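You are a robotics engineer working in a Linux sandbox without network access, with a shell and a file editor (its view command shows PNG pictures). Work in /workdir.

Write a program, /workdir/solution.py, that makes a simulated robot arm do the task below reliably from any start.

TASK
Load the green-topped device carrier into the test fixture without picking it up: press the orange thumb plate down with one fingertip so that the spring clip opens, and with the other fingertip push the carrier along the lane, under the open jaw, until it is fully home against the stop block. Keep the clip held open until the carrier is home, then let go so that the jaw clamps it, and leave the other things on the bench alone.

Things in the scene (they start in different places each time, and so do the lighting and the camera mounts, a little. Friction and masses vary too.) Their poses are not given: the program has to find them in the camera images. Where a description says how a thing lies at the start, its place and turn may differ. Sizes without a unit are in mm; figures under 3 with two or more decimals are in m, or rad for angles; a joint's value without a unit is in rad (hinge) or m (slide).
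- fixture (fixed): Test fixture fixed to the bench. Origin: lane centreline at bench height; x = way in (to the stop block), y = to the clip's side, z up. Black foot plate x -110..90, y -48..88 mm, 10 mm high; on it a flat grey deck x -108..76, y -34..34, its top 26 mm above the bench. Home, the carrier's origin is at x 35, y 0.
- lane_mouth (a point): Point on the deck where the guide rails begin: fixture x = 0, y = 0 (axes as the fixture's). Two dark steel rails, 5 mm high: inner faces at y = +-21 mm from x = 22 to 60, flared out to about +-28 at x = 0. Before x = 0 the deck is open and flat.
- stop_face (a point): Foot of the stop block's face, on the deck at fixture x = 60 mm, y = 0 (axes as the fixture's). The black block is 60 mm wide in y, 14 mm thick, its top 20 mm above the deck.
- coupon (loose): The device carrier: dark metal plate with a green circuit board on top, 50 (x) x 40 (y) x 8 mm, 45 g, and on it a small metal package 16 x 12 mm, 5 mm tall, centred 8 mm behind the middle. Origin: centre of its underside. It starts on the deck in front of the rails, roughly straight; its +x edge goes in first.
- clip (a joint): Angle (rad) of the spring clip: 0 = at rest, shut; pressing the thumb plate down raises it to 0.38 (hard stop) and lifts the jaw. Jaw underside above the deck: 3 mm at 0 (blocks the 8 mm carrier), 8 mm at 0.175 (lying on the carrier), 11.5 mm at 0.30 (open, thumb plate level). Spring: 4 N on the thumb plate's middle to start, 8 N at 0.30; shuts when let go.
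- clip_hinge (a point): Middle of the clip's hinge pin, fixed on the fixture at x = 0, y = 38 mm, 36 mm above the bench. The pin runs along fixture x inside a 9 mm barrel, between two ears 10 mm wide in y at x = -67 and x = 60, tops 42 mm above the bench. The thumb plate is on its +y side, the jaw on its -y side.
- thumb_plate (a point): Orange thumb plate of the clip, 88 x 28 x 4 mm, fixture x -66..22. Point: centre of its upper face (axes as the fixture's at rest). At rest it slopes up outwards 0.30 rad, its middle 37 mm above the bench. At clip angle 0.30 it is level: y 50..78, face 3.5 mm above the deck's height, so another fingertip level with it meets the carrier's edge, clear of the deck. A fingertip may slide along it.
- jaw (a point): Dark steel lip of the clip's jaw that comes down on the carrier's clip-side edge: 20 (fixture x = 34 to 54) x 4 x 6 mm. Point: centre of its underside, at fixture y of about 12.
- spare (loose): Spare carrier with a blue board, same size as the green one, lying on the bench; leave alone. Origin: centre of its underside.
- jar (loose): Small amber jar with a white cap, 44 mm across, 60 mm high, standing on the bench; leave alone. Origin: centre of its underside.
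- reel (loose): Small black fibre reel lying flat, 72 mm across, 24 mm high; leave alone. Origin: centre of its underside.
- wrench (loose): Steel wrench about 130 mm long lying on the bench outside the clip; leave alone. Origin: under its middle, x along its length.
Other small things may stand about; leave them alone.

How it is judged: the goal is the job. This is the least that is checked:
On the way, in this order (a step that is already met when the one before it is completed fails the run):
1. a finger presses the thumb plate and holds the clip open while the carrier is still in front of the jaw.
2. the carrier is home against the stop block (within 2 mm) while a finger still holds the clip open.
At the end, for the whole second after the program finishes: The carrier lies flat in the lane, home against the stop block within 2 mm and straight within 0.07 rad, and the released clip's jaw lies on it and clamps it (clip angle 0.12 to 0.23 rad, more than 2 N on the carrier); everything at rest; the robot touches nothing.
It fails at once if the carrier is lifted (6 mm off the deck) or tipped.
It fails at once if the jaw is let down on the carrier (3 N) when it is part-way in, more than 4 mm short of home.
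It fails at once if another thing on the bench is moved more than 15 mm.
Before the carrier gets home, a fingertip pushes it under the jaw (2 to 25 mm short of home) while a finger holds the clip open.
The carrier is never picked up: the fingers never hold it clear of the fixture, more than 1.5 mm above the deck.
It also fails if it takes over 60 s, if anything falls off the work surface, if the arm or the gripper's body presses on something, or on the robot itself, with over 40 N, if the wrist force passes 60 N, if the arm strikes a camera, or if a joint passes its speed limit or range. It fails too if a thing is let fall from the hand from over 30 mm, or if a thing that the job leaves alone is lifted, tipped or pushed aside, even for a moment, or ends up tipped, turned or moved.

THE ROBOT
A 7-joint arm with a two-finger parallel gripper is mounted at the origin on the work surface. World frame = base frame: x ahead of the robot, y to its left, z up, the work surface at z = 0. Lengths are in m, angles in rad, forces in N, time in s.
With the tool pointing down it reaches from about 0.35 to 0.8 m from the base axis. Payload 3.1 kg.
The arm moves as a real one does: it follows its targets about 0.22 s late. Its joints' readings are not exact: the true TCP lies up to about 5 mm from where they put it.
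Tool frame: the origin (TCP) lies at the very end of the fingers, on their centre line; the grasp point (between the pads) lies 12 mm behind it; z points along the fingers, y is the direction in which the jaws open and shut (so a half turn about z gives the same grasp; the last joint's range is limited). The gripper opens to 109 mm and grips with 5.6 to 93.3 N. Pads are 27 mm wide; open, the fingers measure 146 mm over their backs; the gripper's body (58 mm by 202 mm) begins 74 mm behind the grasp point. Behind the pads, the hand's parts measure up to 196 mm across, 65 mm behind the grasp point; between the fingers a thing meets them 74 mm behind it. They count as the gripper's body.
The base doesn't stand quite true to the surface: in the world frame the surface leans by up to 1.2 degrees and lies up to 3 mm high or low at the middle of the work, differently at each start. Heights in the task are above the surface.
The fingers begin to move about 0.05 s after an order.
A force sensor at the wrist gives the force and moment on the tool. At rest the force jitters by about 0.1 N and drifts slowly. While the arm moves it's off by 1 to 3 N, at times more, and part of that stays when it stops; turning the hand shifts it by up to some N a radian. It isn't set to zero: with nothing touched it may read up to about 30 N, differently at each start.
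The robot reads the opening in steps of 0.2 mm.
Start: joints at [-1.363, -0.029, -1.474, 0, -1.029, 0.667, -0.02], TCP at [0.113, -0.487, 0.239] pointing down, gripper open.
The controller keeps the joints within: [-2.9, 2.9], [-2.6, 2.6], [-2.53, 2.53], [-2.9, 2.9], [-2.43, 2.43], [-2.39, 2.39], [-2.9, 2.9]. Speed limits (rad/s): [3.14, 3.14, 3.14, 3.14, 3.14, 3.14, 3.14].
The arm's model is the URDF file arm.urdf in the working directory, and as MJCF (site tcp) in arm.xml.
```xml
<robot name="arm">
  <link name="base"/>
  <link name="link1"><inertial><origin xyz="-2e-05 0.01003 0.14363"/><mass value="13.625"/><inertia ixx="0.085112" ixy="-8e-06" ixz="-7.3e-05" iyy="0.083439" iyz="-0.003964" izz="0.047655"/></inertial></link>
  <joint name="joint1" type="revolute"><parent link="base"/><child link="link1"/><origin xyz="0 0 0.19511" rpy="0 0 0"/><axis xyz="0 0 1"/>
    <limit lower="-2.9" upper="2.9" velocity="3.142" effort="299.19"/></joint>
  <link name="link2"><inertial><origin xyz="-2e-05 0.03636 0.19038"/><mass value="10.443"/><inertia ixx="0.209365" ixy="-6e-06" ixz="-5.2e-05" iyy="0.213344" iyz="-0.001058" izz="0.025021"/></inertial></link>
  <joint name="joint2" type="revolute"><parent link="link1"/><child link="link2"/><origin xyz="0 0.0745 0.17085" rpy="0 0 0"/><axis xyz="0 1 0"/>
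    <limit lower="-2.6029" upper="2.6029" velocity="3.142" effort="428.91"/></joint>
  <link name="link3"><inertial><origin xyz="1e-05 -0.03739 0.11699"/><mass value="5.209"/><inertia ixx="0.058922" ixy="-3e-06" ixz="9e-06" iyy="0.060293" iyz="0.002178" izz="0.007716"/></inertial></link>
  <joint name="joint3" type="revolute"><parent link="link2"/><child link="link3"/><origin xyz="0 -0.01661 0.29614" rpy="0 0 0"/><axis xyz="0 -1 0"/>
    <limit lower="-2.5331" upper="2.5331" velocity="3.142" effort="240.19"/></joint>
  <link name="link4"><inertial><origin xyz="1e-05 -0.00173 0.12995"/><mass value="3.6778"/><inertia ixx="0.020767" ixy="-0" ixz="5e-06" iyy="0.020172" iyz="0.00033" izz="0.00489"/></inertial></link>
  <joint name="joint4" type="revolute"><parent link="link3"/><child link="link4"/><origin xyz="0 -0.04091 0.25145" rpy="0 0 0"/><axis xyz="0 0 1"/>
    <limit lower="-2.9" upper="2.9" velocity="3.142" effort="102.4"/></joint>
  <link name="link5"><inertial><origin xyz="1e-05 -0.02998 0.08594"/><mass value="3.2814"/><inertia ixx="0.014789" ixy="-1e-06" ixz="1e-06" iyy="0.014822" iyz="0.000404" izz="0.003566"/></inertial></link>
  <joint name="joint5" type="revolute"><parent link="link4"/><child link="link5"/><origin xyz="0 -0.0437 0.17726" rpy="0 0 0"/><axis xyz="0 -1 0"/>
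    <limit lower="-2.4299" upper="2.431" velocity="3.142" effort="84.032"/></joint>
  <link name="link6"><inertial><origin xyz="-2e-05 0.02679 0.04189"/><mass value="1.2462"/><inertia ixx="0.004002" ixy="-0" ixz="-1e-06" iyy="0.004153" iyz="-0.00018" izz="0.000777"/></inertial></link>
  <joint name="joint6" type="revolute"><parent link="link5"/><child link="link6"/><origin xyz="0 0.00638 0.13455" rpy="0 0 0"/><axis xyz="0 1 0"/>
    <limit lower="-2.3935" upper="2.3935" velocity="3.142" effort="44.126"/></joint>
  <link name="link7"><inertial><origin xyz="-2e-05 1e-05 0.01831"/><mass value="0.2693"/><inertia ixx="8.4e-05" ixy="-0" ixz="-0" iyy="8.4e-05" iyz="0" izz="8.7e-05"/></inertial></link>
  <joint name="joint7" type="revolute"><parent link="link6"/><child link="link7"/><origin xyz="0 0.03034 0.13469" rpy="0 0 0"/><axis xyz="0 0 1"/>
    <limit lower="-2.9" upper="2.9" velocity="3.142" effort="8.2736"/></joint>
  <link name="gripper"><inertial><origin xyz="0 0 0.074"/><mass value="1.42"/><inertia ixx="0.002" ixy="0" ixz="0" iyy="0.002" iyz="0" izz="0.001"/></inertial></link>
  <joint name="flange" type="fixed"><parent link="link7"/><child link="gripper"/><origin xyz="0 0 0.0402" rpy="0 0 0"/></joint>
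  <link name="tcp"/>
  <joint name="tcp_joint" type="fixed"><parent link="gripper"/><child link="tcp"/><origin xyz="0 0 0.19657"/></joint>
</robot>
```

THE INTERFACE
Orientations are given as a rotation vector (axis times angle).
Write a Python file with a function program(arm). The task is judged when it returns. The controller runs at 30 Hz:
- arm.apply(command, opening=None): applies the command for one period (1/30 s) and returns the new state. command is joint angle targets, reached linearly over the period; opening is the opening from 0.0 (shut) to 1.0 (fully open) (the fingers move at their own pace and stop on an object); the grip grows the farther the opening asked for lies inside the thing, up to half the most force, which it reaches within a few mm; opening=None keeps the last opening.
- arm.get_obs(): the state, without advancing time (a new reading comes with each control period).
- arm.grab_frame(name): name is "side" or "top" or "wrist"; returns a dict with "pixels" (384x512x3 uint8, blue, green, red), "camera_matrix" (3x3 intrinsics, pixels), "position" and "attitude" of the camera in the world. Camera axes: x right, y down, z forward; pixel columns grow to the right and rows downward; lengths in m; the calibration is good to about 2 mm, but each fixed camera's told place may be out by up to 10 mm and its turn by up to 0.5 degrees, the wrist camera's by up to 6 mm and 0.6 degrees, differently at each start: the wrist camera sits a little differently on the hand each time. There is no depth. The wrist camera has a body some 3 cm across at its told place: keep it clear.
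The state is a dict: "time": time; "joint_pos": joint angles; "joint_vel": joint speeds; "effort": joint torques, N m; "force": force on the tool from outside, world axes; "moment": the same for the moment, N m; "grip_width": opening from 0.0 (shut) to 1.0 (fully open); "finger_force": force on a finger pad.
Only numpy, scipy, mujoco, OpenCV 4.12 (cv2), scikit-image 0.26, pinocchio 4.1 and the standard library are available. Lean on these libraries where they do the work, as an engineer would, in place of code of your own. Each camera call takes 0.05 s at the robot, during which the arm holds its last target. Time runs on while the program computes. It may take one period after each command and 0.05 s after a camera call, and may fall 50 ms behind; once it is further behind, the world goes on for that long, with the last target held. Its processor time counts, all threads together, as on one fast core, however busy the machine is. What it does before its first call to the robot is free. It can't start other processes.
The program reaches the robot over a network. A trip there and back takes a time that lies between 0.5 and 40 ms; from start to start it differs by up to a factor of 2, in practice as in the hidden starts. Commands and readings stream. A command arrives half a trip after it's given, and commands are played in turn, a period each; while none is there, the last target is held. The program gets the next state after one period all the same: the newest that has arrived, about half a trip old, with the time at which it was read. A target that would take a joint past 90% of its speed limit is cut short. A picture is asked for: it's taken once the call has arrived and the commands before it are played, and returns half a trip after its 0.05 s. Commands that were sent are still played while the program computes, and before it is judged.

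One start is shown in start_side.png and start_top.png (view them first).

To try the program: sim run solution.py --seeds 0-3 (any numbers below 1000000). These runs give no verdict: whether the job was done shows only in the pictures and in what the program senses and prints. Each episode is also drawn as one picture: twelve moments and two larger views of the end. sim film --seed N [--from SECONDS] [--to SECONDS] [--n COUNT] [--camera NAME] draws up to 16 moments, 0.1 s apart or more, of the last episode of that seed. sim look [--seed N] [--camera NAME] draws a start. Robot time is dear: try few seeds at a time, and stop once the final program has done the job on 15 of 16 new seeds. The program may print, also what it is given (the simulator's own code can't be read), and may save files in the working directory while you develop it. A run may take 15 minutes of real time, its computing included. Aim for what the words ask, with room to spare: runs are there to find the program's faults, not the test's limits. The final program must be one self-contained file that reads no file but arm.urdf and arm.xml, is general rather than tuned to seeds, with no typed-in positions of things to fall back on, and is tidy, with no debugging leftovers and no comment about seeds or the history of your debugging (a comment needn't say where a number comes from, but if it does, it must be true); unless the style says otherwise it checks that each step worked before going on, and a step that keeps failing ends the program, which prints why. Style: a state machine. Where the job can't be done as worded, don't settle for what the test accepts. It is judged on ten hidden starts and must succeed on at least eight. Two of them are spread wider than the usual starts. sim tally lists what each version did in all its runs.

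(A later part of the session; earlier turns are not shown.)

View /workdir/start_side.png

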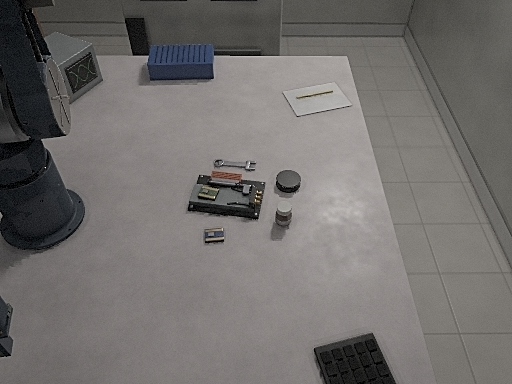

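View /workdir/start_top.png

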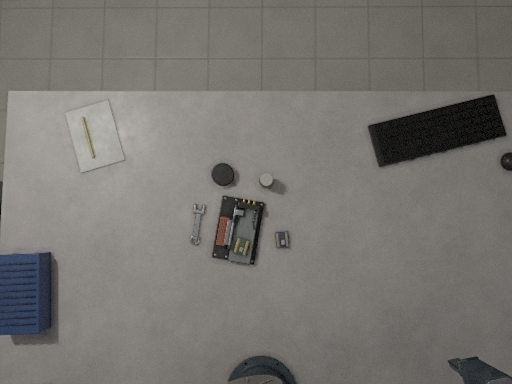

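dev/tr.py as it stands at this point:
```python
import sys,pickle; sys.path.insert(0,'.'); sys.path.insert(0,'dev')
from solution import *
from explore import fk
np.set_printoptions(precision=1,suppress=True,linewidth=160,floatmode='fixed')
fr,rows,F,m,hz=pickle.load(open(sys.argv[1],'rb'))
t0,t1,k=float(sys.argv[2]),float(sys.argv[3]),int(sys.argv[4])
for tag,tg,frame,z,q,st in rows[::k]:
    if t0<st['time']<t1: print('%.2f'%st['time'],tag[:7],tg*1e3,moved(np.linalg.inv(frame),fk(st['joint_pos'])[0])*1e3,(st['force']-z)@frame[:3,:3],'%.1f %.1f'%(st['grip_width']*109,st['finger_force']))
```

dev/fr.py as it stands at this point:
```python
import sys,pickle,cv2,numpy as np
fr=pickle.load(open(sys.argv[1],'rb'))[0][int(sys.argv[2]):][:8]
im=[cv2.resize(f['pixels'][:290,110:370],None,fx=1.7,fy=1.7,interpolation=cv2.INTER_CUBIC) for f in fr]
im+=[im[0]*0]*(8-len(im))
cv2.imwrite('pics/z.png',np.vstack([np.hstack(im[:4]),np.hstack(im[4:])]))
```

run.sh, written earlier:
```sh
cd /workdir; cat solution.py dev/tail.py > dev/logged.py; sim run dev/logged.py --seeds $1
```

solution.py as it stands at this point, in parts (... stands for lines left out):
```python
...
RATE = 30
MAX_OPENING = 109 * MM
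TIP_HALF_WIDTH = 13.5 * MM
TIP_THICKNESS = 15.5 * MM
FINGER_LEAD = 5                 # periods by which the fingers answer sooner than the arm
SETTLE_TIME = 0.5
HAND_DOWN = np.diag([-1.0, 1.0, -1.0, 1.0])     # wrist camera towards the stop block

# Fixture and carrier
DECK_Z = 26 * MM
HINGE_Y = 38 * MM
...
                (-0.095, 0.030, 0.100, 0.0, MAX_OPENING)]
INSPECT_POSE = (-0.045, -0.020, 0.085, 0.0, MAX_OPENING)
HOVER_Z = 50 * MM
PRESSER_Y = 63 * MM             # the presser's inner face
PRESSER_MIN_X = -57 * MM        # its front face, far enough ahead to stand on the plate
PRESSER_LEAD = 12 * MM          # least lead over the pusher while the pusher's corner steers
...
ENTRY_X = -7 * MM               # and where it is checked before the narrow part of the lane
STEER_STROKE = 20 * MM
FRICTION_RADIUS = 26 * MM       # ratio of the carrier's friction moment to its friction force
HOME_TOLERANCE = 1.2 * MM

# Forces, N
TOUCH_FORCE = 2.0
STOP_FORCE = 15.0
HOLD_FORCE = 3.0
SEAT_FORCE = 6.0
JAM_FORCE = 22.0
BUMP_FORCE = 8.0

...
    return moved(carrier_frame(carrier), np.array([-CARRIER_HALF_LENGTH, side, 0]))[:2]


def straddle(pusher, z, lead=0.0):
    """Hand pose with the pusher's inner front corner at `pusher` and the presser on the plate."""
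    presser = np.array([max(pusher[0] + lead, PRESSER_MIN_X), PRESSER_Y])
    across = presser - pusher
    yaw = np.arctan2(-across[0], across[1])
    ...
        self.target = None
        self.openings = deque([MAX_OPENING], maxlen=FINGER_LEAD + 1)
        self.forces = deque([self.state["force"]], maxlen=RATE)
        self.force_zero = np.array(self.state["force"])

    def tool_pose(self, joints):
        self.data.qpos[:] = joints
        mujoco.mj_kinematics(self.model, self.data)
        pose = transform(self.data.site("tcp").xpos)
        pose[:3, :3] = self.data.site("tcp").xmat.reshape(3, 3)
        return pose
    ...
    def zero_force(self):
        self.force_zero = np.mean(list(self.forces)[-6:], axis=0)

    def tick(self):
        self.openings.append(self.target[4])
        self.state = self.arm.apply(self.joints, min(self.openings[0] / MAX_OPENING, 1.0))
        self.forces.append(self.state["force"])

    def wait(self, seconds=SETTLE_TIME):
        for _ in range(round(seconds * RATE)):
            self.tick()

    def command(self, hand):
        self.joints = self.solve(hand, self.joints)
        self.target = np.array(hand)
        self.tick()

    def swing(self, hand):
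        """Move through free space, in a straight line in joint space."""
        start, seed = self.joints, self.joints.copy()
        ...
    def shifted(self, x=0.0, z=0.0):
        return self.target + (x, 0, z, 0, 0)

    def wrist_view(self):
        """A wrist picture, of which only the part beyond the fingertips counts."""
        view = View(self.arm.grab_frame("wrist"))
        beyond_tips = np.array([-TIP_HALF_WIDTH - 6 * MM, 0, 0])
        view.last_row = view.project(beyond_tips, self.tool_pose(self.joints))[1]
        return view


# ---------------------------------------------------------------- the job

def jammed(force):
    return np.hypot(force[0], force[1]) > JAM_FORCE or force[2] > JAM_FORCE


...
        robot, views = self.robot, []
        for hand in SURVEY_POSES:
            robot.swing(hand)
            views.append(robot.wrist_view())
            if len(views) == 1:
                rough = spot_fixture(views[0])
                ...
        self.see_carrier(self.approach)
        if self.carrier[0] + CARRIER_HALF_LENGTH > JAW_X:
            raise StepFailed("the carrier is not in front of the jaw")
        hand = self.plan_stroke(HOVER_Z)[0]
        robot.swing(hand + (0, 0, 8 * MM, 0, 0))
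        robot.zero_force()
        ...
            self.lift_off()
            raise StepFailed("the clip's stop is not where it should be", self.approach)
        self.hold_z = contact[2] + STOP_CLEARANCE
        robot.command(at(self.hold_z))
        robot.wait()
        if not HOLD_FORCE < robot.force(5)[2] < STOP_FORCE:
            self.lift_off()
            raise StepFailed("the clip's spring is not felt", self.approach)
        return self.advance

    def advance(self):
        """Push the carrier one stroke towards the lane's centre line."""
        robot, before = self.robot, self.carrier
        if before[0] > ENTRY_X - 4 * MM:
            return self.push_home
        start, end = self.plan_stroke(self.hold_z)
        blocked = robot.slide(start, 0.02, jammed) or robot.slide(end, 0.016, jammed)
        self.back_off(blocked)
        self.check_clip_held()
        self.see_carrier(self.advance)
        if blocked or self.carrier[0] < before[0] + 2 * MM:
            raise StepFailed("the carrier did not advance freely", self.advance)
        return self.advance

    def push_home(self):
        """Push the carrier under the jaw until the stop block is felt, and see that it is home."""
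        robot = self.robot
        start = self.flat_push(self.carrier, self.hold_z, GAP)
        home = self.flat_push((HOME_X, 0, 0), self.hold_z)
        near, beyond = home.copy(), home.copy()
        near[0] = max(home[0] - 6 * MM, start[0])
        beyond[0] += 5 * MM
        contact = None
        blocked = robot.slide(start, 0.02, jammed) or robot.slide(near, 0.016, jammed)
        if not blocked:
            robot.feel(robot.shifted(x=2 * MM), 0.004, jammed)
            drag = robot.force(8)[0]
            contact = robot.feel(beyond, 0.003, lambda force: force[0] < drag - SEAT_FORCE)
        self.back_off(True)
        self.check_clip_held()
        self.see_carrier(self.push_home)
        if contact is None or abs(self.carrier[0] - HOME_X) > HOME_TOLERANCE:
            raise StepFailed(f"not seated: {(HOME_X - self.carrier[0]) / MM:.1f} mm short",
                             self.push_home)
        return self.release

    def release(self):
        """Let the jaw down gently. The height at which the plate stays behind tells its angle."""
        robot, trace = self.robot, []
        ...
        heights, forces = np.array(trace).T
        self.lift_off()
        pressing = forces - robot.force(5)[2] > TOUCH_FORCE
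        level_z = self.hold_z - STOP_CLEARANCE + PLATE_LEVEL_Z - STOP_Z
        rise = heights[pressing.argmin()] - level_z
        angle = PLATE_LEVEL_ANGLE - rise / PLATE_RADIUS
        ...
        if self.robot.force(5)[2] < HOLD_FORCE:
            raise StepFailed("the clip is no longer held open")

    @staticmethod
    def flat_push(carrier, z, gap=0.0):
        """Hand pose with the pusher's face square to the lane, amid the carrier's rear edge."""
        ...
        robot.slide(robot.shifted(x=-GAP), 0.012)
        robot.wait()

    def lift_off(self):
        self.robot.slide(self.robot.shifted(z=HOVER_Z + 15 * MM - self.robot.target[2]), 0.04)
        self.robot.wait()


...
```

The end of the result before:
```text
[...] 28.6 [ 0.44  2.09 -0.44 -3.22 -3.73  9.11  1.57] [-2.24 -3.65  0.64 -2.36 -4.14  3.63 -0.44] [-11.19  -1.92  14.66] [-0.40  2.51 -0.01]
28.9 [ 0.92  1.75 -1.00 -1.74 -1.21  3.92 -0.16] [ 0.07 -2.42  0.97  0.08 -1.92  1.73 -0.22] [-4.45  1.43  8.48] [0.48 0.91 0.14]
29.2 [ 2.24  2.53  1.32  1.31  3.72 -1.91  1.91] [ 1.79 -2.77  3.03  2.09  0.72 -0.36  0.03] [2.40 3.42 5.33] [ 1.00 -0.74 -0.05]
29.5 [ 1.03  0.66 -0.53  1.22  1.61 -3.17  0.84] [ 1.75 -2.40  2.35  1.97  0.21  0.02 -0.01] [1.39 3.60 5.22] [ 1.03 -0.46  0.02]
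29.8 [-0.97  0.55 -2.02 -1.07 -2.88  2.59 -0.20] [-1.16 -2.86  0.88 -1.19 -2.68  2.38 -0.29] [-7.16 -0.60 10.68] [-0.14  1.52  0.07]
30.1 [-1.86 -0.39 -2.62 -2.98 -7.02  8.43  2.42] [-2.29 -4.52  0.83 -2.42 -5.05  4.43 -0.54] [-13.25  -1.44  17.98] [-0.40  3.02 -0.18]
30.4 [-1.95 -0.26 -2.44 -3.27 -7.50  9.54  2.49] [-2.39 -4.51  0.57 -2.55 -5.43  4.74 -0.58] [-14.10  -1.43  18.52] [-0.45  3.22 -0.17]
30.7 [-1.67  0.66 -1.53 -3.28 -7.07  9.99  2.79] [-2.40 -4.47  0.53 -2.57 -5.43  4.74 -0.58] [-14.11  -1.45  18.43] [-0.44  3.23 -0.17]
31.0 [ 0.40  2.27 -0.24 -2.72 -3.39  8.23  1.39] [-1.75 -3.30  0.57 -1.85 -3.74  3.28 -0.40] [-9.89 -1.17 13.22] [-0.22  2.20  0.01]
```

```bash
cd /workdir; python - <<'E'
s=open('solution.py').read()
def rep(a,b):
    global s
    assert a in s,a
    s=s.replace(a,b)
def between(a,b,new):
    global s
    i=s.index(a);j=s.index(b,i);s=s[:i]+new+s[j:]
rep("SETTLE_TIME = 0.5\n","""SETTLE_TIME = 0.5
ARM_DELAY, ARM_SMOOTHING = 4, 0.275     # the free arm's response: periods, then share per period
SERVO_P, SERVO_I, SERVO_LIMIT = 0.35, 2.6, 0.02
""")
rep("TIP_THICKNESS = 15.5 * MM\n","TIP_THICKNESS = 15.5 * MM\nPAD_THICKNESS = 9.5 * MM        # the pad ends just short of the tip, so the tip bears beside it\n")
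between("PRESSER_Y = 63","HOME_TOL",'''PRESSER_Y = 62 * MM             # the presser's inner face
PRESSER_MIN_X = -58 * MM        # its front face, far enough ahead to stand on the plate
STOP_DEPTH = (PRESSER_Y + PAD_THICKNESS - HINGE_Y) * (CLIP_STOP_ANGLE - PLATE_LEVEL_ANGLE)
STOP_Z = PLATE_LEVEL_Z - STOP_DEPTH
STOP_CLEARANCE = 2 * MM         # held this far above the clip's hard stop
GAP = 3 * MM                    # between pusher and carrier when not pushing
ENTRY_X = -7 * MM               # the carrier is checked here, before the narrow part of the lane
FRICTION_RADIUS = 26 * MM       # ratio of the carrier's friction moment to its friction force
PUSH_SPEED = 0.008
''')
rep("HOME_TOLERANCE = 1.2","HOME_TOLERANCE = 2.0")
rep("STOP_FORCE = 15.0","STOP_FORCE = 13.0");rep("SEAT_FORCE = 6.0","SEAT_FORCE = 3.5");rep("JAM_FORCE = 22.0","JAM_FORCE = 18.0")
rep("def straddle(pusher, z, lead=0.0)","def straddle(pusher, z)");rep("max(pusher[0] + lead, P","max(pusher[0], P")
rep('''        self.force_zero = np.array(self.state["force"])
''','''        self.force_zero = np.array(self.state["force"])
        self.sent = deque([self.joints], maxlen=ARM_DELAY + 1)
        self.expected = self.joints.copy()
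        self.stiff = False
        self.integral = np.zeros_like(self.joints)
''')
between("    def tick(self)","    def wait",'''    def tick(self):
        """One period. While `stiff`, a PI loop takes out what load and friction bend the joints."""
        if self.stiff:
            error = self.expected - self.state["joint_pos"]
            self.integral = np.clip(self.integral + SERVO_I / RATE * error, -SERVO_LIMIT, SERVO_LIMIT)
            trim = self.integral + SERVO_P * error
        else:
            trim = self.integral = 0.8 * self.integral
        self.openings.append(self.target[4])
        self.state = self.arm.apply(self.joints + trim, min(self.openings[0] / MAX_OPENING, 1.0))
        self.forces.append(self.state["force"])
        self.sent.append(self.joints)
        self.expected += ARM_SMOOTHING * (self.sent[0] - self.expected)

''')
between("    def wrist_view","# ------",'''    def wrist_view(self):
        return View(self.arm.grab_frame("wrist"))

    def survey_view(self):
        """A wrist picture, of which only the part beyond the fingertips counts."""
        view = self.wrist_view()
        beyond_tips = np.array([-TIP_HALF_WIDTH - 6 * MM, 0, 0])
        view.last_row = view.project(beyond_tips, self.tool_pose(self.joints))[1]
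        return view


''')
rep("views.append(robot.wrist_view())","views.append(robot.survey_view())")
rep("hand = self.plan_stroke(HOVER_Z)[0]","hand = straddle(self.plan_stroke()[0] - (GAP, 0), HOVER_Z)")
rep('''        robot.command(at(self.hold_z))
        robot.wait()
''','''        robot.slide(at(self.hold_z), 0.02)
        robot.stiff = True
        robot.wait(2 * SETTLE_TIME)
''')
between("    def advance","    def release",'''    def advance(self):
        """Push the carrier one stroke towards the lane's centre line."""
        robot, before = self.robot, self.carrier
        if before[0] > ENTRY_X - 4 * MM:
            return self.push_home
        start, end = self.plan_stroke()
        blocked = self.push_to(start) or self.push_to(end)
        if blocked:
            self.back_off()
        robot.wait()
        self.check_clip_held()
        self.see_carrier(self.advance)
        if blocked or self.carrier[0] < before[0] + 1 * MM:
            raise StepFailed("the carrier did not advance freely", self.advance)
        return self.advance

    def push_home(self):
        """Push the carrier under the jaw until the stop block is felt, and see that it is home."""
        robot, seated = self.robot, False
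        home = flat_contact((HOME_X, 0, 0))
        near = straddle(home - (5 * MM, 0), self.hold_z)
        if robot.feel(near, PUSH_SPEED, jammed) is None:
            drag = robot.force(10)[0]
            seated = robot.feel(robot.shifted(x=11 * MM), PUSH_SPEED / 2,
                                lambda force: force[0] < drag - SEAT_FORCE) is not None
        self.back_off()
        robot.wait()
        self.check_clip_held()
        self.see_carrier(self.push_home)
        if not seated or abs(self.carrier[0] - HOME_X) > HOME_TOLERANCE:
            raise StepFailed(f"not seated: {(HOME_X - self.carrier[0]) / MM:.1f} mm short",
                             self.push_home)
        return self.release

''')
rep("self.hold_z - STOP_CLEARANCE + PLATE_LEVEL_Z - STOP_Z","self.hold_z - STOP_CLEARANCE + STOP_DEPTH")
between("    @staticmethod","    def lift_off",'''    def plan_stroke(self):
        """Where the pusher's inner front corner is at the start and end of the next stroke."""
        x, y, yaw = self.carrier
        stroke = PRESSER_MIN_X + CARRIER_HALF_LENGTH - x
        if stroke < 4 * MM:
            return flat_contact(self.carrier), flat_contact((ENTRY_X, 0, 0))
        # The hand is still turned, so the corner pushes. Beside the middle of the rear edge it
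        # turns and shifts the carrier: choose the spot that leads straight onto the centre line.
        to_go = ENTRY_X - x
        side = (CARRIER_HALF_LENGTH * (y + yaw * to_go / 2) + FRICTION_RADIUS ** 2 * yaw) / to_go
        kept = 1 - stroke / to_go
        return (rear_point(self.carrier, side),
                rear_point((x + stroke, y * kept, yaw * kept), side))

    def push_to(self, pusher):
        """Move the pusher while the presser stays on the plate. Returns True if it jammed."""
        return self.robot.slide(straddle(pusher, self.hold_z), PUSH_SPEED, jammed)

    def back_off(self):
        """Draw the pusher back from the carrier while the presser stays on the plate."""
        robot = self.robot
        robot.command(robot.shifted(x=robot.position()[0] - robot.target[0]))
        robot.slide(robot.shifted(x=-GAP), PUSH_SPEED)
        robot.wait()

''')
rep('''    def lift_off(self):
''','''    def lift_off(self):
        self.robot.stiff = False
''')
rep('''def straddle(''','''def flat_contact(carrier):
    """Place of the pusher's inner front corner when its face meets the middle of the rear edge."""
    corners = np.array([rear_point(carrier, side * TIP_THICKNESS / 2) for side in (1, -1)])
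    return np.array([corners[:, 0].min(), corners[0, 1]])


def straddle(''')
open('solution.py','w').write(s)
E
sh dev/run.sh 1; f=$(ls -t data/r_*|head -1); python dev/tr.py $f 14 60 4; python dev/fr.py $f 5
```

View /workdir/pics/z.png

```text
seed 1: ran (40.58 s, 0.29 s of it while the program computed)
  peaks (forces smoothed over 0.04 s; joint_speed as a share of its limit): {'wrist_N': 16.85, 'joint_speed': 0.65}
  printed:
      find_fixture t=0.0 car None hand None F [0. 0. 0.]
      survey t=8.6 car None hand [-95.  30. 100.   0. 109.] F [0.6 1.1 0.1]
      approach t=10.8 car [-50.8  -0.8 -22.7] hand [ -81.2   34.6   50.  -317.9   66.6] F [0.  0.1 0.3]
      open_clip t=16.3 car [-50.8  -0.8 -22.7] hand [ -81.2   34.6   30.9 -317.9   66.6] F [-1.2 -1.7  6.4]
      advance t=18.4 car [-33.9   0.9  44.2] hand [-71.5  30.4  30.9  -0.2  63.2] F [4.2 1.2 5.9]
      advance t=22.9 car [-8.   0.5 48.7] hand [-45.5  34.9  30.9   0.   54.2] F [-5.5  0.5  6.2]
      advance t=22.9 car [-8.   0.5 48.7] hand [-45.5  34.9  30.9   0.   54.2] F [-5.5  0.5  6.2]
      push_home t=31.1 car [-8.   0.5 48.7] hand [-5.7 34.9 30.9  0.  54.2] F [0.  1.9 5.1]
    push_home: the carrier is not seen on the deck
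      push_home t=34.5 car [ 34.4  -1.  -15.3] hand [-9.3 34.9 30.9  0.  54.2] F [ 4.7 -0.2  6.3]
      release t=37.6 car [ 34.4  -1.  -15.3] hand [-9.3 34.9 65.   0.  54.2] F [ 0.   0.3 -0. ]
      inspect t=39.1 car [34.2  1.2 -4. ] hand [-45. -20.  85.   0. 109.] F [0.  0.3 0.1]
    The carrier is home and clamped.
    data/r_214341.pkl
seed 1 drawn, picture: /workdir/pics/film_3_1.png
1 run
14.11 open_cl [ -81.2   34.6   29.9 -317.9   66.6] [-81.0  34.3  30.9] [-2.0 -1.6  6.6] 66.5 3.2
14.24 open_cl [ -81.2   34.6   29.5 -317.9   66.6] [-81.0  34.2  30.6] [-2.1 -1.7  6.8] 66.5 3.3
14.38 open_cl [ -81.2   34.6   29.1 -317.9   66.6] [-81.0  34.1  30.2] [-2.3 -1.8  7.1] 66.5 3.4
14.51 open_cl [ -81.2   34.6   28.7 -317.9   66.6] [-81.0  34.1  29.8] [-2.2 -1.9  7.1] 66.5 3.5
14.64 open_cl [ -81.2   34.6   28.3 -317.9   66.6] [-81.0  34.0  29.5] [-2.5 -2.1  7.5] 66.5 3.6
14.78 open_cl [ -81.2   34.6   27.9 -317.9   66.6] [-81.0  33.9  29.1] [-2.5 -2.5  7.6] 66.5 3.8
14.91 open_cl [ -81.2   34.6   27.5 -317.9   66.6] [-81.0  33.9  28.9] [-3.1 -2.4 10.0] 66.5 4.8
15.04 open_cl [ -81.2   34.6   27.1 -317.9   66.6] [-81.0  33.9  28.9] [-3.6 -2.1 12.8] 66.5 6.2
15.18 open_cl [ -81.2   34.6   29.0 -317.9   66.6] [-80.9  33.9  28.9] [-4.3 -1.6 15.9] 66.5 7.8
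15.31 open_cl [ -81.2   34.6   30.9 -317.9   66.6] [-81.0  33.9  28.9] [-4.3 -1.6 16.3] 66.5 8.0
15.44 open_cl [ -81.2   34.6   30.9 -317.9   66.6] [-81.0  33.9  28.9] [-3.3 -2.5 10.7] 66.5 5.1
15.57 open_cl [ -81.2   34.6   30.9 -317.9   66.6] [-81.0  33.9  29.2] [-2.4 -2.4  7.5] 66.5 3.7
15.71 open_cl [ -81.2   34.6   30.9 -317.9   66.6] [-81.0  34.0  29.7] [-2.0 -1.9  6.9] 66.5 3.5
15.84 open_cl [ -81.2   34.6   30.9 -317.9   66.6] [-81.0  34.1  30.3] [-1.5 -1.7  6.6] 66.5 3.3
15.97 open_cl [ -81.2   34.6   30.9 -317.9   66.6] [-81.1  34.2  30.6] [-1.1 -1.3  6.4] 66.5 3.2
16.11 open_cl [ -81.2   34.6   30.9 -317.9   66.6] [-81.1  34.2  30.8] [-1.3 -1.6  6.3] 66.5 3.2
16.24 open_cl [ -81.2   34.6   30.9 -317.9   66.6] [-81.1  34.3  30.9] [-1.3 -1.7  6.5] 66.5 3.2
16.38 advance [ -80.7   34.4   30.9 -300.8   66.2] [-81.1  34.3  30.9] [-1.2 -2.0  6.7] 66.5 3.2
16.51 advance [ -79.9   34.0   30.9 -274.5   65.7] [-80.8  34.2  31.1] [-1.2 -2.3  6.0] 66.5 3.2
16.64 advance [ -79.7   33.9   30.9 -267.2   65.6] [-80.0  34.1  31.8] [-0.2 -1.7  6.1] 66.3 2.9
16.77 advance [ -79.1   33.7   30.9 -247.2   65.5] [-79.3  34.0  31.7] [ 0.4 -1.6  5.8] 65.8 2.9
16.91 advance [ -78.2   33.3   30.9 -217.7   65.2] [-78.6  33.8  31.5] [ 0.8 -1.6  5.8] 65.6 3.1
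17.04 advance [ -77.1   32.8   30.9 -181.8   64.9] [-77.8  33.4  31.4] [ 1.0 -1.4  6.4] 65.4 3.3
17.18 advance [ -75.9   32.3   30.9 -142.4   64.5] [-76.6  33.0  31.3] [ 2.2 -0.6  6.3] 65.1 3.3
17.31 advance [ -74.6   31.8   30.9 -102.6   64.1] [-75.3  32.6  31.2] [ 2.9 -0.5  6.0] 64.9 3.3
17.44 advance [-73.5  31.3  30.9 -65.4  63.8] [-74.2  32.2  31.2] [ 3.1 -0.1  6.5] 64.5 3.3
17.57 advance [-72.5  30.9  30.9 -34.0  63.5] [-73.2  31.8  31.1] [3.2 0.1 6.2] 64.2 3.3
17.71 advance [-71.9  30.6  30.9 -11.4  63.3] [-72.4  31.5  31.0] [3.8 0.3 6.0] 63.8 3.2
17.84 advance [-71.5  30.4  30.9  -0.7  63.2] [-71.8  31.2  30.9] [3.7 0.4 6.3] 63.6 3.2
17.98 advance [-71.5  30.4  30.9  -0.2  63.2] [-71.3  31.1  30.9] [3.6 0.5 6.3] 63.3 3.2
18.11 advance [-71.5  30.4  30.9  -0.2  63.2] [-71.0  31.0  30.9] [4.1 0.7 6.2] 63.1 3.2
18.24 advance [-71.5  30.4  30.9  -0.2  63.2] [-71.1  30.9  30.9] [4.1 1.1 6.2] 63.1 3.1
18.38 advance [-71.5  30.4  30.9  -0.2  63.2] [-71.1  30.9  30.8] [4.2 1.3 6.0] 63.1 2.9
18.60 advance [-71.6  31.0  30.9  -3.0  62.1] [-71.2  30.8  30.8] [4.1 2.1 5.6] 63.1 2.9
18.73 advance [-71.8  32.4  30.9  -9.5  59.5] [-71.4  30.8  30.8] [4.0 1.7 5.7] 63.1 2.9
18.87 advance [-72.0  33.9  30.9 -16.7  56.7] [-71.6  31.3  30.7] [3.5 2.1 5.9] 62.2 2.9
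19.00 advance [-72.1  34.9  30.9 -21.8  54.7] [-71.8  32.6  30.6] [3.6 2.1 5.4] 59.7 2.9
19.13 advance [-72.1  35.1  30.9 -22.5  54.4] [-72.1  34.0  30.9] [3.9 1.9 5.6] 57.0 2.8
19.27 advance [-71.8  35.1  30.9 -22.3  54.4] [-72.3  35.1  30.9] [3.8 2.3 5.4] 55.0 2.8
19.40 advance [-71.4  35.1  30.9 -21.9  54.4] [-72.3  35.4  30.9] [3.8 2.1 5.5] 54.5 2.8
19.53 advance [-70.7  35.1  30.9 -21.3  54.4] [-72.3  35.4  30.9] [3.5 1.7 5.6] 54.5 2.9
19.67 advance [-69.8  35.1  30.9 -20.6  54.4] [-72.3  35.4  30.9] [3.0 1.7 5.7] 54.5 2.9
19.80 advance [-68.8  35.1  30.9 -19.7  54.4] [-72.2  35.4  30.7] [1.8 1.0 5.9] 54.5 3.0
19.93 advance [-67.6  35.1  30.9 -18.8  54.4] [-72.1  35.4  30.4] [-0.1  0.7  6.1] 54.5 3.1
20.07 advance [-66.4  35.0  30.9 -17.7  54.4] [-71.9  35.4  30.2] [-2.5  0.0  6.5] 54.5 3.2
20.20 advance [-65.0  35.0  30.9 -16.5  54.4] [-71.7  35.4  30.0] [-4.8 -0.8  6.9] 54.3 3.3
20.33 advance [-63.5  35.0  30.9 -15.2  54.4] [-70.3  35.7  29.9] [-5.4  0.6  6.1] 54.3 3.3
20.47 advance [-62.0  35.0  30.9 -13.9  54.4] [-67.8  35.5  30.0] [-5.0  1.3  5.6] 54.3 3.2
20.60 advance [-60.4  35.0  30.9 -12.6  54.4] [-64.8  35.2  30.4] [-5.3  1.3  5.8] 54.3 3.2
20.73 advance [-58.8  35.0  30.9 -11.3  54.3] [-62.4  35.0  30.6] [-5.2  1.0  6.1] 54.3 3.2
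20.87 advance [-57.2  35.0  30.9  -9.9  54.3] [-60.4  34.9  30.7] [-5.4  0.6  5.9] 54.3 3.2
21.00 advance [-55.6  35.0  30.9  -8.6  54.3] [-58.6  34.9  30.8] [-5.2  0.9  6.1] 54.3 3.2
21.13 advance [-54.1  34.9  30.9  -7.3  54.3] [-56.9  34.9  30.8] [-5.2  0.8  6.0] 54.3 3.2
21.27 advance [-52.6  34.9  30.9  -6.0  54.3] [-55.3  34.9  30.8] [-5.0  0.5  5.8] 54.3 3.2
21.40 advance [-51.2  34.9  30.9  -4.9  54.3] [-53.7  34.9  30.8] [-5.3  0.6  6.0] 54.3 3.3
21.53 advance [-50.0  34.9  30.9  -3.8  54.3] [-52.3  34.9  30.8] [-5.6  0.8  6.3] 54.3 3.3
21.67 advance [-48.8  34.9  30.9  -2.8  54.3] [-50.9  34.9  30.8] [-5.5  0.6  6.4] 54.3 3.3
21.80 advance [-47.8  34.9  30.9  -1.9  54.3] [-49.7  34.9  30.8] [-5.3  0.7  6.5] 54.3 3.3
21.93 advance [-46.9  34.9  30.9  -1.2  54.3] [-48.6  34.9  30.8] [-5.7  0.6  6.4] 54.3 3.5
22.07 advance [-46.2  34.9  30.9  -0.6  54.3] [-47.9  34.9  30.8] [-5.9  0.3  7.0] 54.3 3.7
22.20 advance [-45.8  34.9  30.9  -0.2  54.3] [-47.0  34.9  30.8] [-6.2  0.4  7.2] 54.3 3.7
22.33 advance [-45.5  34.9  30.9  -0.0  54.3] [-46.3  34.9  30.8] [-6.2  0.6  7.1] 54.3 3.7
22.47 advance [-45.5  34.9  30.9   0.0  54.2] [-45.8  34.9  30.8] [-6.3  0.7  7.0] 54.3 3.6
22.60 advance [-45.5  34.9  30.9   0.0  54.2] [-45.8  34.9  30.8] [-6.5  0.6  7.1] 54.3 3.7
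22.73 advance [-45.5  34.9  30.9   0.0  54.2] [-45.7  34.9  30.8] [-6.6  0.4  6.8] 54.3 3.7
22.87 advance [-45.5  34.9  30.9   0.0  54.2] [-45.1  34.9  30.9] [-5.3  0.5  6.0] 54.3 3.2
23.08 push_ho [-44.7  34.9  30.9   0.0  54.2] [-45.1  34.9  30.9] [-5.2  0.5  6.1] 54.3 3.3
23.22 push_ho [-43.6  34.9  30.9   0.0  54.2] [-45.1  34.9  30.9] [-5.8  0.1  5.9] 54.3 3.3
23.35 push_ho [-42.6  34.9  30.9   0.0  54.2] [-44.0  34.9  30.9] [-5.6  0.6  6.1] 54.3 3.3
23.48 push_ho [-41.5  34.9  30.9   0.0  54.2] [-43.1  34.9  30.9] [-5.5  0.4  6.1] 54.3 3.3
23.62 push_ho [-40.4  34.9  30.9   0.0  54.2] [-42.2  34.9  30.9] [-5.6  0.3  6.3] 54.3 3.4
23.75 push_ho [-39.4  34.9  30.9   0.0  54.2] [-41.3  35.0  30.9] [-5.9  0.4  6.6] 54.3 3.5
23.88 push_ho [-38.3  34.9  30.9   0.0  54.2] [-40.3  35.0  30.9] [-6.0  0.4  6.9] 54.3 3.8
24.02 push_ho [-37.2  34.9  30.9   0.0  54.2] [-40.1  35.0  30.8] [-7.8 -0.4  8.3] 54.3 4.6
24.15 push_ho [-36.2  34.9  30.9   0.0  54.2] [-39.9  35.0  30.7] [-9.8 -1.3  9.4] 54.3 5.4
24.28 push_ho [-35.1  34.9  30.9   0.0  54.2] [-36.5  35.1  30.8] [-4.4  1.0  6.0] 54.3 3.1
24.42 push_ho [-34.1  34.9  30.9   0.0  54.2] [-35.3  34.9  30.9] [-6.2  0.8  6.6] 54.3 3.5
24.55 push_ho [-33.0  34.9  30.9   0.0  54.2] [-33.8  34.8  30.9] [-5.2  1.0  6.2] 54.3 3.3
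24.68 push_ho [-31.9  34.9  30.9   0.0  54.2] [-33.3  34.8  30.8] [-5.8  0.5  6.9] 54.3 3.5
24.82 push_ho [-30.9  34.9  30.9   0.0  54.2] [-32.1  34.8  30.9] [-5.3  0.7  6.2] 54.3 3.3
24.95 push_ho [-29.8  34.9  30.9   0.0  54.2] [-31.3  34.8  30.9] [-5.5  0.5  6.5] 54.3 3.4
25.08 push_ho [-28.7  34.9  30.9   0.0  54.2] [-30.4  34.8  30.9] [-5.2  0.4  6.7] 54.3 3.4
25.22 push_ho [-27.7  34.9  30.9   0.0  54.2] [-29.4  34.8  30.9] [-5.6  0.5  6.7] 54.3 3.5
25.35 push_ho [-26.6  34.9  30.9   0.0  54.2] [-28.4  34.9  30.9] [-5.8  0.3  6.7] 54.3 3.5
25.48 push_ho [-25.5  34.9  30.9   0.0  54.2] [-27.4  34.9  30.9] [-5.8  0.3  6.6] 54.3 3.5
25.62 push_ho [-24.5  34.9  30.9   0.0  54.2] [-26.3  34.9  30.8] [-5.6  0.6  6.5] 54.3 3.5
25.75 push_ho [-23.4  34.9  30.9   0.0  54.2] [-25.2  34.9  30.8] [-5.6  0.6  6.7] 54.3 3.5
25.88 push_ho [-22.3  34.9  30.9   0.0  54.2] [-24.2  34.9  30.8] [-5.6  0.6  6.6] 54.3 3.5
26.02 push_ho [-21.3  34.9  30.9   0.0  54.2] [-23.1  34.9  30.8] [-5.8  0.6  6.6] 54.3 3.5
26.15 push_ho [-20.2  34.9  30.9   0.0  54.2] [-22.0  34.8  30.8] [-5.7  0.5  6.5] 54.3 3.5
26.28 push_ho [-19.1  34.9  30.9   0.0  54.2] [-21.0  34.8  30.8] [-5.7  0.5  6.6] 54.3 3.5
26.42 push_ho [-18.1  34.9  30.9   0.0  54.2] [-19.9  34.8  30.8] [-5.9  0.5  6.6] 54.3 3.5
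26.55 push_ho [-17.0  34.9  30.9   0.0  54.2] [-18.8  34.8  30.8] [-5.9  0.4  6.7] 54.3 3.5
26.68 push_ho [-16.0  34.9  30.9   0.0  54.2] [-17.8  34.8  30.8] [-5.8  0.4  6.9] 54.3 3.5
26.82 push_ho [-14.9  34.9  30.9   0.0  54.2] [-16.6  34.8  30.9] [-5.8  0.2  6.6] 54.3 3.4
26.95 push_ho [-13.8  34.9  30.9   0.0  54.2] [-15.6  34.9  30.9] [-5.7  0.5  6.9] 54.3 3.5
27.08 push_ho [-12.8  34.9  30.9   0.0  54.2] [-14.6  34.9  30.8] [-5.8  0.3  6.8] 54.3 3.5
27.22 push_ho [-11.7  34.9  30.9   0.0  54.2] [-13.5  34.9  30.8] [-5.7  0.2  6.7] 54.3 3.5
27.35 push_ho [-10.6  34.9  30.9   0.0  54.2] [-12.5  34.9  30.8] [-5.9  0.4  7.0] 54.3 3.5
27.48 push_ho [-9.6 34.9 30.9  0.0 54.2] [-11.4  34.9  30.8] [-5.8  0.5  6.8] 54.3 3.5
27.62 push_ho [-8.5 34.9 30.9  0.0 54.2] [-10.3  34.9  30.8] [-5.6  0.5  6.9] 54.3 3.5
27.75 push_ho [-8.0 34.9 30.9  0.0 54.2] [-9.3 34.9 30.8] [-5.8  0.6  6.9] 54.3 3.5
27.88 push_ho [-7.4 34.9 30.9  0.0 54.2] [-8.3 34.9 30.8] [-5.5  0.4  6.7] 54.3 3.5
28.02 push_ho [-6.9 34.9 30.9  0.0 54.2] [-7.7 34.9 30.8] [-5.7  0.5  6.9] 54.3 3.5
28.15 push_ho [-6.4 34.9 30.9  0.0 54.2] [-7.2 34.9 30.8] [-5.4  0.6  6.7] 54.3 3.5
28.28 push_ho [-5.8 34.9 30.9  0.0 54.2] [-6.6 34.9 30.9] [-5.5  0.3  6.7] 54.3 3.4
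28.42 push_ho [-5.3 34.9 30.9  0.0 54.2] [-6.1 34.9 30.9] [-5.6  0.3  6.6] 54.3 3.4
28.55 push_ho [-4.7 34.9 30.9  0.0 54.2] [-5.6 34.9 30.9] [-5.9  0.2  6.6] 54.3 3.5
28.68 push_ho [-4.2 34.9 30.9  0.0 54.2] [-5.1 34.9 30.9] [-5.6  0.7  6.6] 54.3 3.5
28.82 push_ho [-3.7 34.9 30.9  0.0 54.2] [-4.6 34.9 30.9] [-5.7  0.5  6.7] 54.3 3.5
28.95 push_ho [-3.1 34.9 30.9  0.0 54.2] [-4.1 34.9 30.9] [-5.7  0.6  6.8] 54.3 3.5
29.08 push_ho [-2.6 34.9 30.9  0.0 54.2] [-3.5 34.9 30.9] [-5.7  0.3  6.9] 54.3 3.5
29.22 push_ho [-2.1 34.9 30.9  0.0 54.2] [-3.0 34.9 30.9] [-5.8  0.6  6.7] 54.3 3.5
29.35 push_ho [-1.5 34.9 30.9  0.0 54.2] [-2.8 34.9 30.8] [-6.6 -0.0  7.1] 54.3 3.8
29.48 push_ho [-1.0 34.9 30.9  0.0 54.2] [-2.8 34.9 30.8] [-7.5 -0.2  8.1] 54.3 4.3
29.62 push_ho [-0.5 34.9 30.9  0.0 54.2] [-2.7 34.9 30.8] [-8.7 -0.6  9.2] 54.3 5.0
29.75 push_ho [-2.7 34.9 30.9  0.0 54.2] [-2.7 34.9 30.8] [-10.0  -1.1  10.0] 54.3 5.7
29.88 push_ho [-3.6 34.9 30.9  0.0 54.2] [-2.6 35.0 30.7] [-10.7  -1.0  10.7] 54.3 6.1
30.02 push_ho [-5.1 34.9 30.9  0.0 54.2] [-2.7 34.9 30.7] [-9.8 -1.6  9.6] 54.3 6.2
30.15 push_ho [-5.7 34.9 30.9  0.0 54.2] [-2.7 34.9 30.7] [-8.5 -1.9  7.4] 54.3 6.4
30.28 push_ho [-5.7 34.9 30.9  0.0 54.2] [-2.7 35.0 30.9] [-6.4 -1.1  6.3] 54.3 5.8
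30.42 push_ho [-5.7 34.9 30.9  0.0 54.2] [-2.7 35.0 31.2] [-4.6 -0.1  5.6] 54.3 5.2
30.55 push_ho [-5.7 34.9 30.9  0.0 54.2] [-2.7 35.0 31.3] [-3.2  0.8  5.6] 54.3 4.8
30.68 push_ho [-5.7 34.9 30.9  0.0 54.2] [-2.7 35.0 31.3] [-2.0  1.3  5.3] 54.3 4.5
30.82 push_ho [-5.7 34.9 30.9  0.0 54.2] [-2.7 35.0 31.4] [-1.5  1.5  5.2] 54.3 4.2
30.95 push_ho [-5.7 34.9 30.9  0.0 54.2] [-2.7 35.0 31.4] [-0.7  1.8  5.1] 54.3 4.0
31.08 push_ho [-5.7 34.9 30.9  0.0 54.2] [-2.7 35.0 31.5] [0.4 2.0 5.1] 54.3 3.7
31.48 push_ho [-6.4 34.9 30.9  0.0 54.2] [-2.8 35.0 31.6] [2.5 2.9 5.0] 54.3 3.1
31.61 push_ho [-7.5 34.9 30.9  0.0 54.2] [-2.9 35.0 31.4] [3.6 2.6 5.4] 54.3 2.8
31.74 push_ho [-8.5 34.9 30.9  0.0 54.2] [-3.9 34.5 31.5] [4.0 1.7 5.7] 54.3 2.9
31.88 push_ho [-8.0 34.9 30.9  0.0 54.2] [-5.4 34.2 31.6] [4.3 1.3 6.0] 54.3 3.0
32.01 push_ho [-7.4 34.9 30.9  0.0 54.2] [-6.4 34.1 31.5] [4.4 0.8 6.1] 54.3 3.0
32.14 push_ho [-6.9 34.9 30.9  0.0 54.2] [-6.5 34.1 31.5] [4.9 0.6 6.0] 54.3 3.0
32.27 push_ho [-6.4 34.9 30.9  0.0 54.2] [-6.5 34.1 31.5] [4.8 0.6 6.4] 54.3 3.1
32.41 push_ho [-5.8 34.9 30.9  0.0 54.2] [-6.5 34.0 31.2] [4.9 0.4 6.4] 54.3 3.2
32.54 push_ho [-5.3 34.9 30.9  0.0 54.2] [-6.5 34.0 31.0] [4.9 0.1 6.7] 54.3 3.2
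32.67 push_ho [-4.7 34.9 30.9  0.0 54.2] [-6.5 34.0 30.9] [ 3.9 -1.1  6.8] 54.3 3.4
32.81 push_ho [-4.2 34.9 30.9  0.0 54.2] [-6.4 34.0 30.8] [ 3.2 -2.2  7.3] 54.3 3.5
32.94 push_ho [-3.7 34.9 30.9  0.0 54.2] [-6.4 34.0 30.7] [ 1.9 -3.4  7.8] 54.3 3.6
33.08 push_ho [-3.1 34.9 30.9  0.0 54.2] [-6.3 34.0 30.6] [ 0.2 -4.8  7.9] 54.3 3.8
33.21 push_ho [-6.4 34.9 30.9  0.0 54.2] [-6.3 34.2 30.4] [-1.0 -4.9  8.2] 54.3 3.8
33.34 push_ho [-7.6 34.9 30.9  0.0 54.2] [-6.2 34.3 30.4] [-0.5 -5.0  8.2] 54.3 3.8
33.48 push_ho [-9.0 34.9 30.9  0.0 54.2] [-6.3 34.5 30.6] [-0.3 -5.2  7.7] 54.3 3.7
33.61 push_ho [-9.3 34.9 30.9  0.0 54.2] [-6.3 34.9 31.0] [ 1.1 -4.3  7.4] 54.3 3.5
33.74 push_ho [-9.3 34.9 30.9  0.0 54.2] [-6.4 35.0 31.4] [ 2.9 -3.4  6.8] 54.3 3.3
33.88 push_ho [-9.3 34.9 30.9  0.0 54.2] [-6.6 35.1 31.5] [ 3.9 -2.3  6.8] 54.3 3.2
34.01 push_ho [-9.3 34.9 30.9  0.0 54.2] [-7.5 35.5 31.1] [ 4.3 -1.5  6.3] 54.3 3.2
34.14 push_ho [-9.3 34.9 30.9  0.0 54.2] [-7.9 35.6 31.0] [ 4.6 -1.0  6.4] 54.3 3.1
34.27 push_ho [-9.3 34.9 30.9  0.0 54.2] [-8.1 35.6 31.0] [ 4.6 -0.4  6.4] 54.3 3.1
34.41 push_ho [-9.3 34.9 30.9  0.0 54.2] [-8.2 35.7 31.0] [ 4.8 -0.1  6.2] 54.3 3.0
34.54 push_ho [-9.3 34.9 30.9  0.0 54.2] [-8.7 35.7 30.9] [4.8 0.1 6.2] 54.3 3.0
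34.76 release [-9.3 34.9 31.9  0.0 54.2] [-9.3 35.7 30.9] [4.5 0.7 6.0] 54.3 3.0
34.89 release [-9.3 34.9 33.0  0.0 54.2] [-9.7 35.7 30.9] [4.4 0.6 6.0] 54.3 3.0
35.02 release [-9.3 34.9 34.1  0.0 54.2] [-10.3  35.7  31.2] [4.2 0.6 5.9] 54.3 2.9
35.16 release [-9.3 34.9 35.1  0.0 54.2] [-10.9  35.8  32.0] [3.8 1.1 5.4] 54.3 2.7
35.29 release [-9.3 34.9 36.2  0.0 54.2] [-11.3  35.8  33.3] [3.3 1.8 4.5] 54.3 2.4
35.42 release [-9.3 34.9 37.3  0.0 54.2] [-12.7  35.5  35.1] [3.0 1.8 4.4] 54.3 2.1
35.56 release [-9.3 34.9 38.3  0.0 54.2] [-13.4  35.0  37.2] [1.4 1.7 4.0] 54.3 1.8
35.69 release [-9.3 34.9 39.4  0.0 54.2] [-13.7  34.3  37.9] [-0.3  0.2 -0.0] 54.3 0.0
35.83 release [-9.3 34.9 40.5  0.0 54.2] [-12.5  33.9  39.1] [-0.0  0.4  0.0] 54.3 0.0
35.96 release [-9.3 34.9 41.5  0.0 54.2] [-10.6  33.8  40.7] [-0.2  0.1  0.6] 54.3 0.0
36.09 release [-9.3 34.9 42.6  0.0 54.2] [-9.2 34.2 41.7] [-0.3  0.2 -0.3] 54.3 0.0
36.23 release [-9.3 34.9 43.7  0.0 54.2] [-8.2 34.8 42.5] [-0.3  0.2 -0.3] 54.3 0.0
36.36 release [-9.3 34.9 44.7  0.0 54.2] [-7.4 34.9 43.4] [-0.3  0.2 -0.0] 54.3 0.0
36.49 release [-9.3 34.9 45.8  0.0 54.2] [-7.8 35.1 44.4] [-0.1  0.1  0.1] 54.3 0.0
36.62 release [-9.3 34.9 46.9  0.0 54.2] [-8.9 35.5 45.2] [-0.3  0.3 -0.1] 54.3 0.0
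36.76 release [-9.3 34.9 50.5  0.0 54.2] [-9.3 35.6 46.2] [-0.2  0.1 -0.1] 54.3 0.0
36.89 release [-9.3 34.9 57.9  0.0 54.2] [-9.6 35.8 47.8] [-0.4  0.2 -0.4] 54.3 0.0
37.02 release [-9.3 34.9 64.0  0.0 54.2] [-9.5 35.8 52.6] [-0.3  0.3  0.1] 54.3 0.0
37.16 release [-9.3 34.9 65.0  0.0 54.2] [-8.7 35.3 59.4] [-0.2  0.4  0.2] 54.3 0.0
37.29 release [-9.3 34.9 65.0  0.0 54.2] [-8.4 35.0 63.6] [0.1 0.3 0.4] 54.3 0.0
37.42 release [-9.3 34.9 65.0  0.0 54.2] [-9.3 35.1 64.2] [0.1 0.5 0.0] 54.3 0.0
37.56 release [-9.3 34.9 65.0  0.0 54.2] [-9.5 35.0 64.5] [0.0 0.3 0.1] 54.3 0.0
37.69 inspect [-45.0 -20.0  85.0   0.0 109.0] [-9.4 34.9 64.7] [ 0.1  0.0 -0.1] 54.3 0.0
37.83 inspect [-45.0 -20.0  85.0   0.0 109.0] [-9.8 34.3 65.1] [0.1 0.7 0.1] 54.3 0.0
37.96 inspect [-45.0 -20.0  85.0   0.0 109.0] [-11.9  29.3  67.4] [ 0.1  1.1 -0.0] 69.7 0.0
38.09 inspect [-45.0 -20.0  85.0   0.0 109.0] [-17.4  19.2  71.2] [-0.3  0.8 -0.3] 95.9 0.0
38.23 inspect [-45.0 -20.0  85.0   0.0 109.0] [-25.7   6.9  75.3] [ 0.5  0.1 -0.3] 108.1 0.0
38.36 inspect [-45.0 -20.0  85.0   0.0 109.0] [-33.7  -5.3  79.7] [ 0.1 -0.4  0.8] 109.0 0.0
38.49 inspect [-45.0 -20.0  85.0   0.0 109.0] [-40.2 -14.3  83.0] [-0.1 -0.2  0.2] 109.0 0.0
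38.62 inspect [-45.0 -20.0  85.0   0.0 109.0] [-43.3 -18.2  84.4] [-0.0 -0.1  0.1] 109.0 0.0
38.76 inspect [-45.0 -20.0  85.0   0.0 109.0] [-44.4 -19.0  84.6] [0.0 0.2 0.4] 109.0 0.0
38.89 inspect [-45.0 -20.0  85.0   0.0 109.0] [-44.7 -19.3  84.7] [ 0.0  0.2 -0.0] 109.0 0.0
39.02 inspect [-45.0 -20.0  85.0   0.0 109.0] [-44.8 -19.6  84.9] [0.1 0.3 0.1] 109.0 0.0
```

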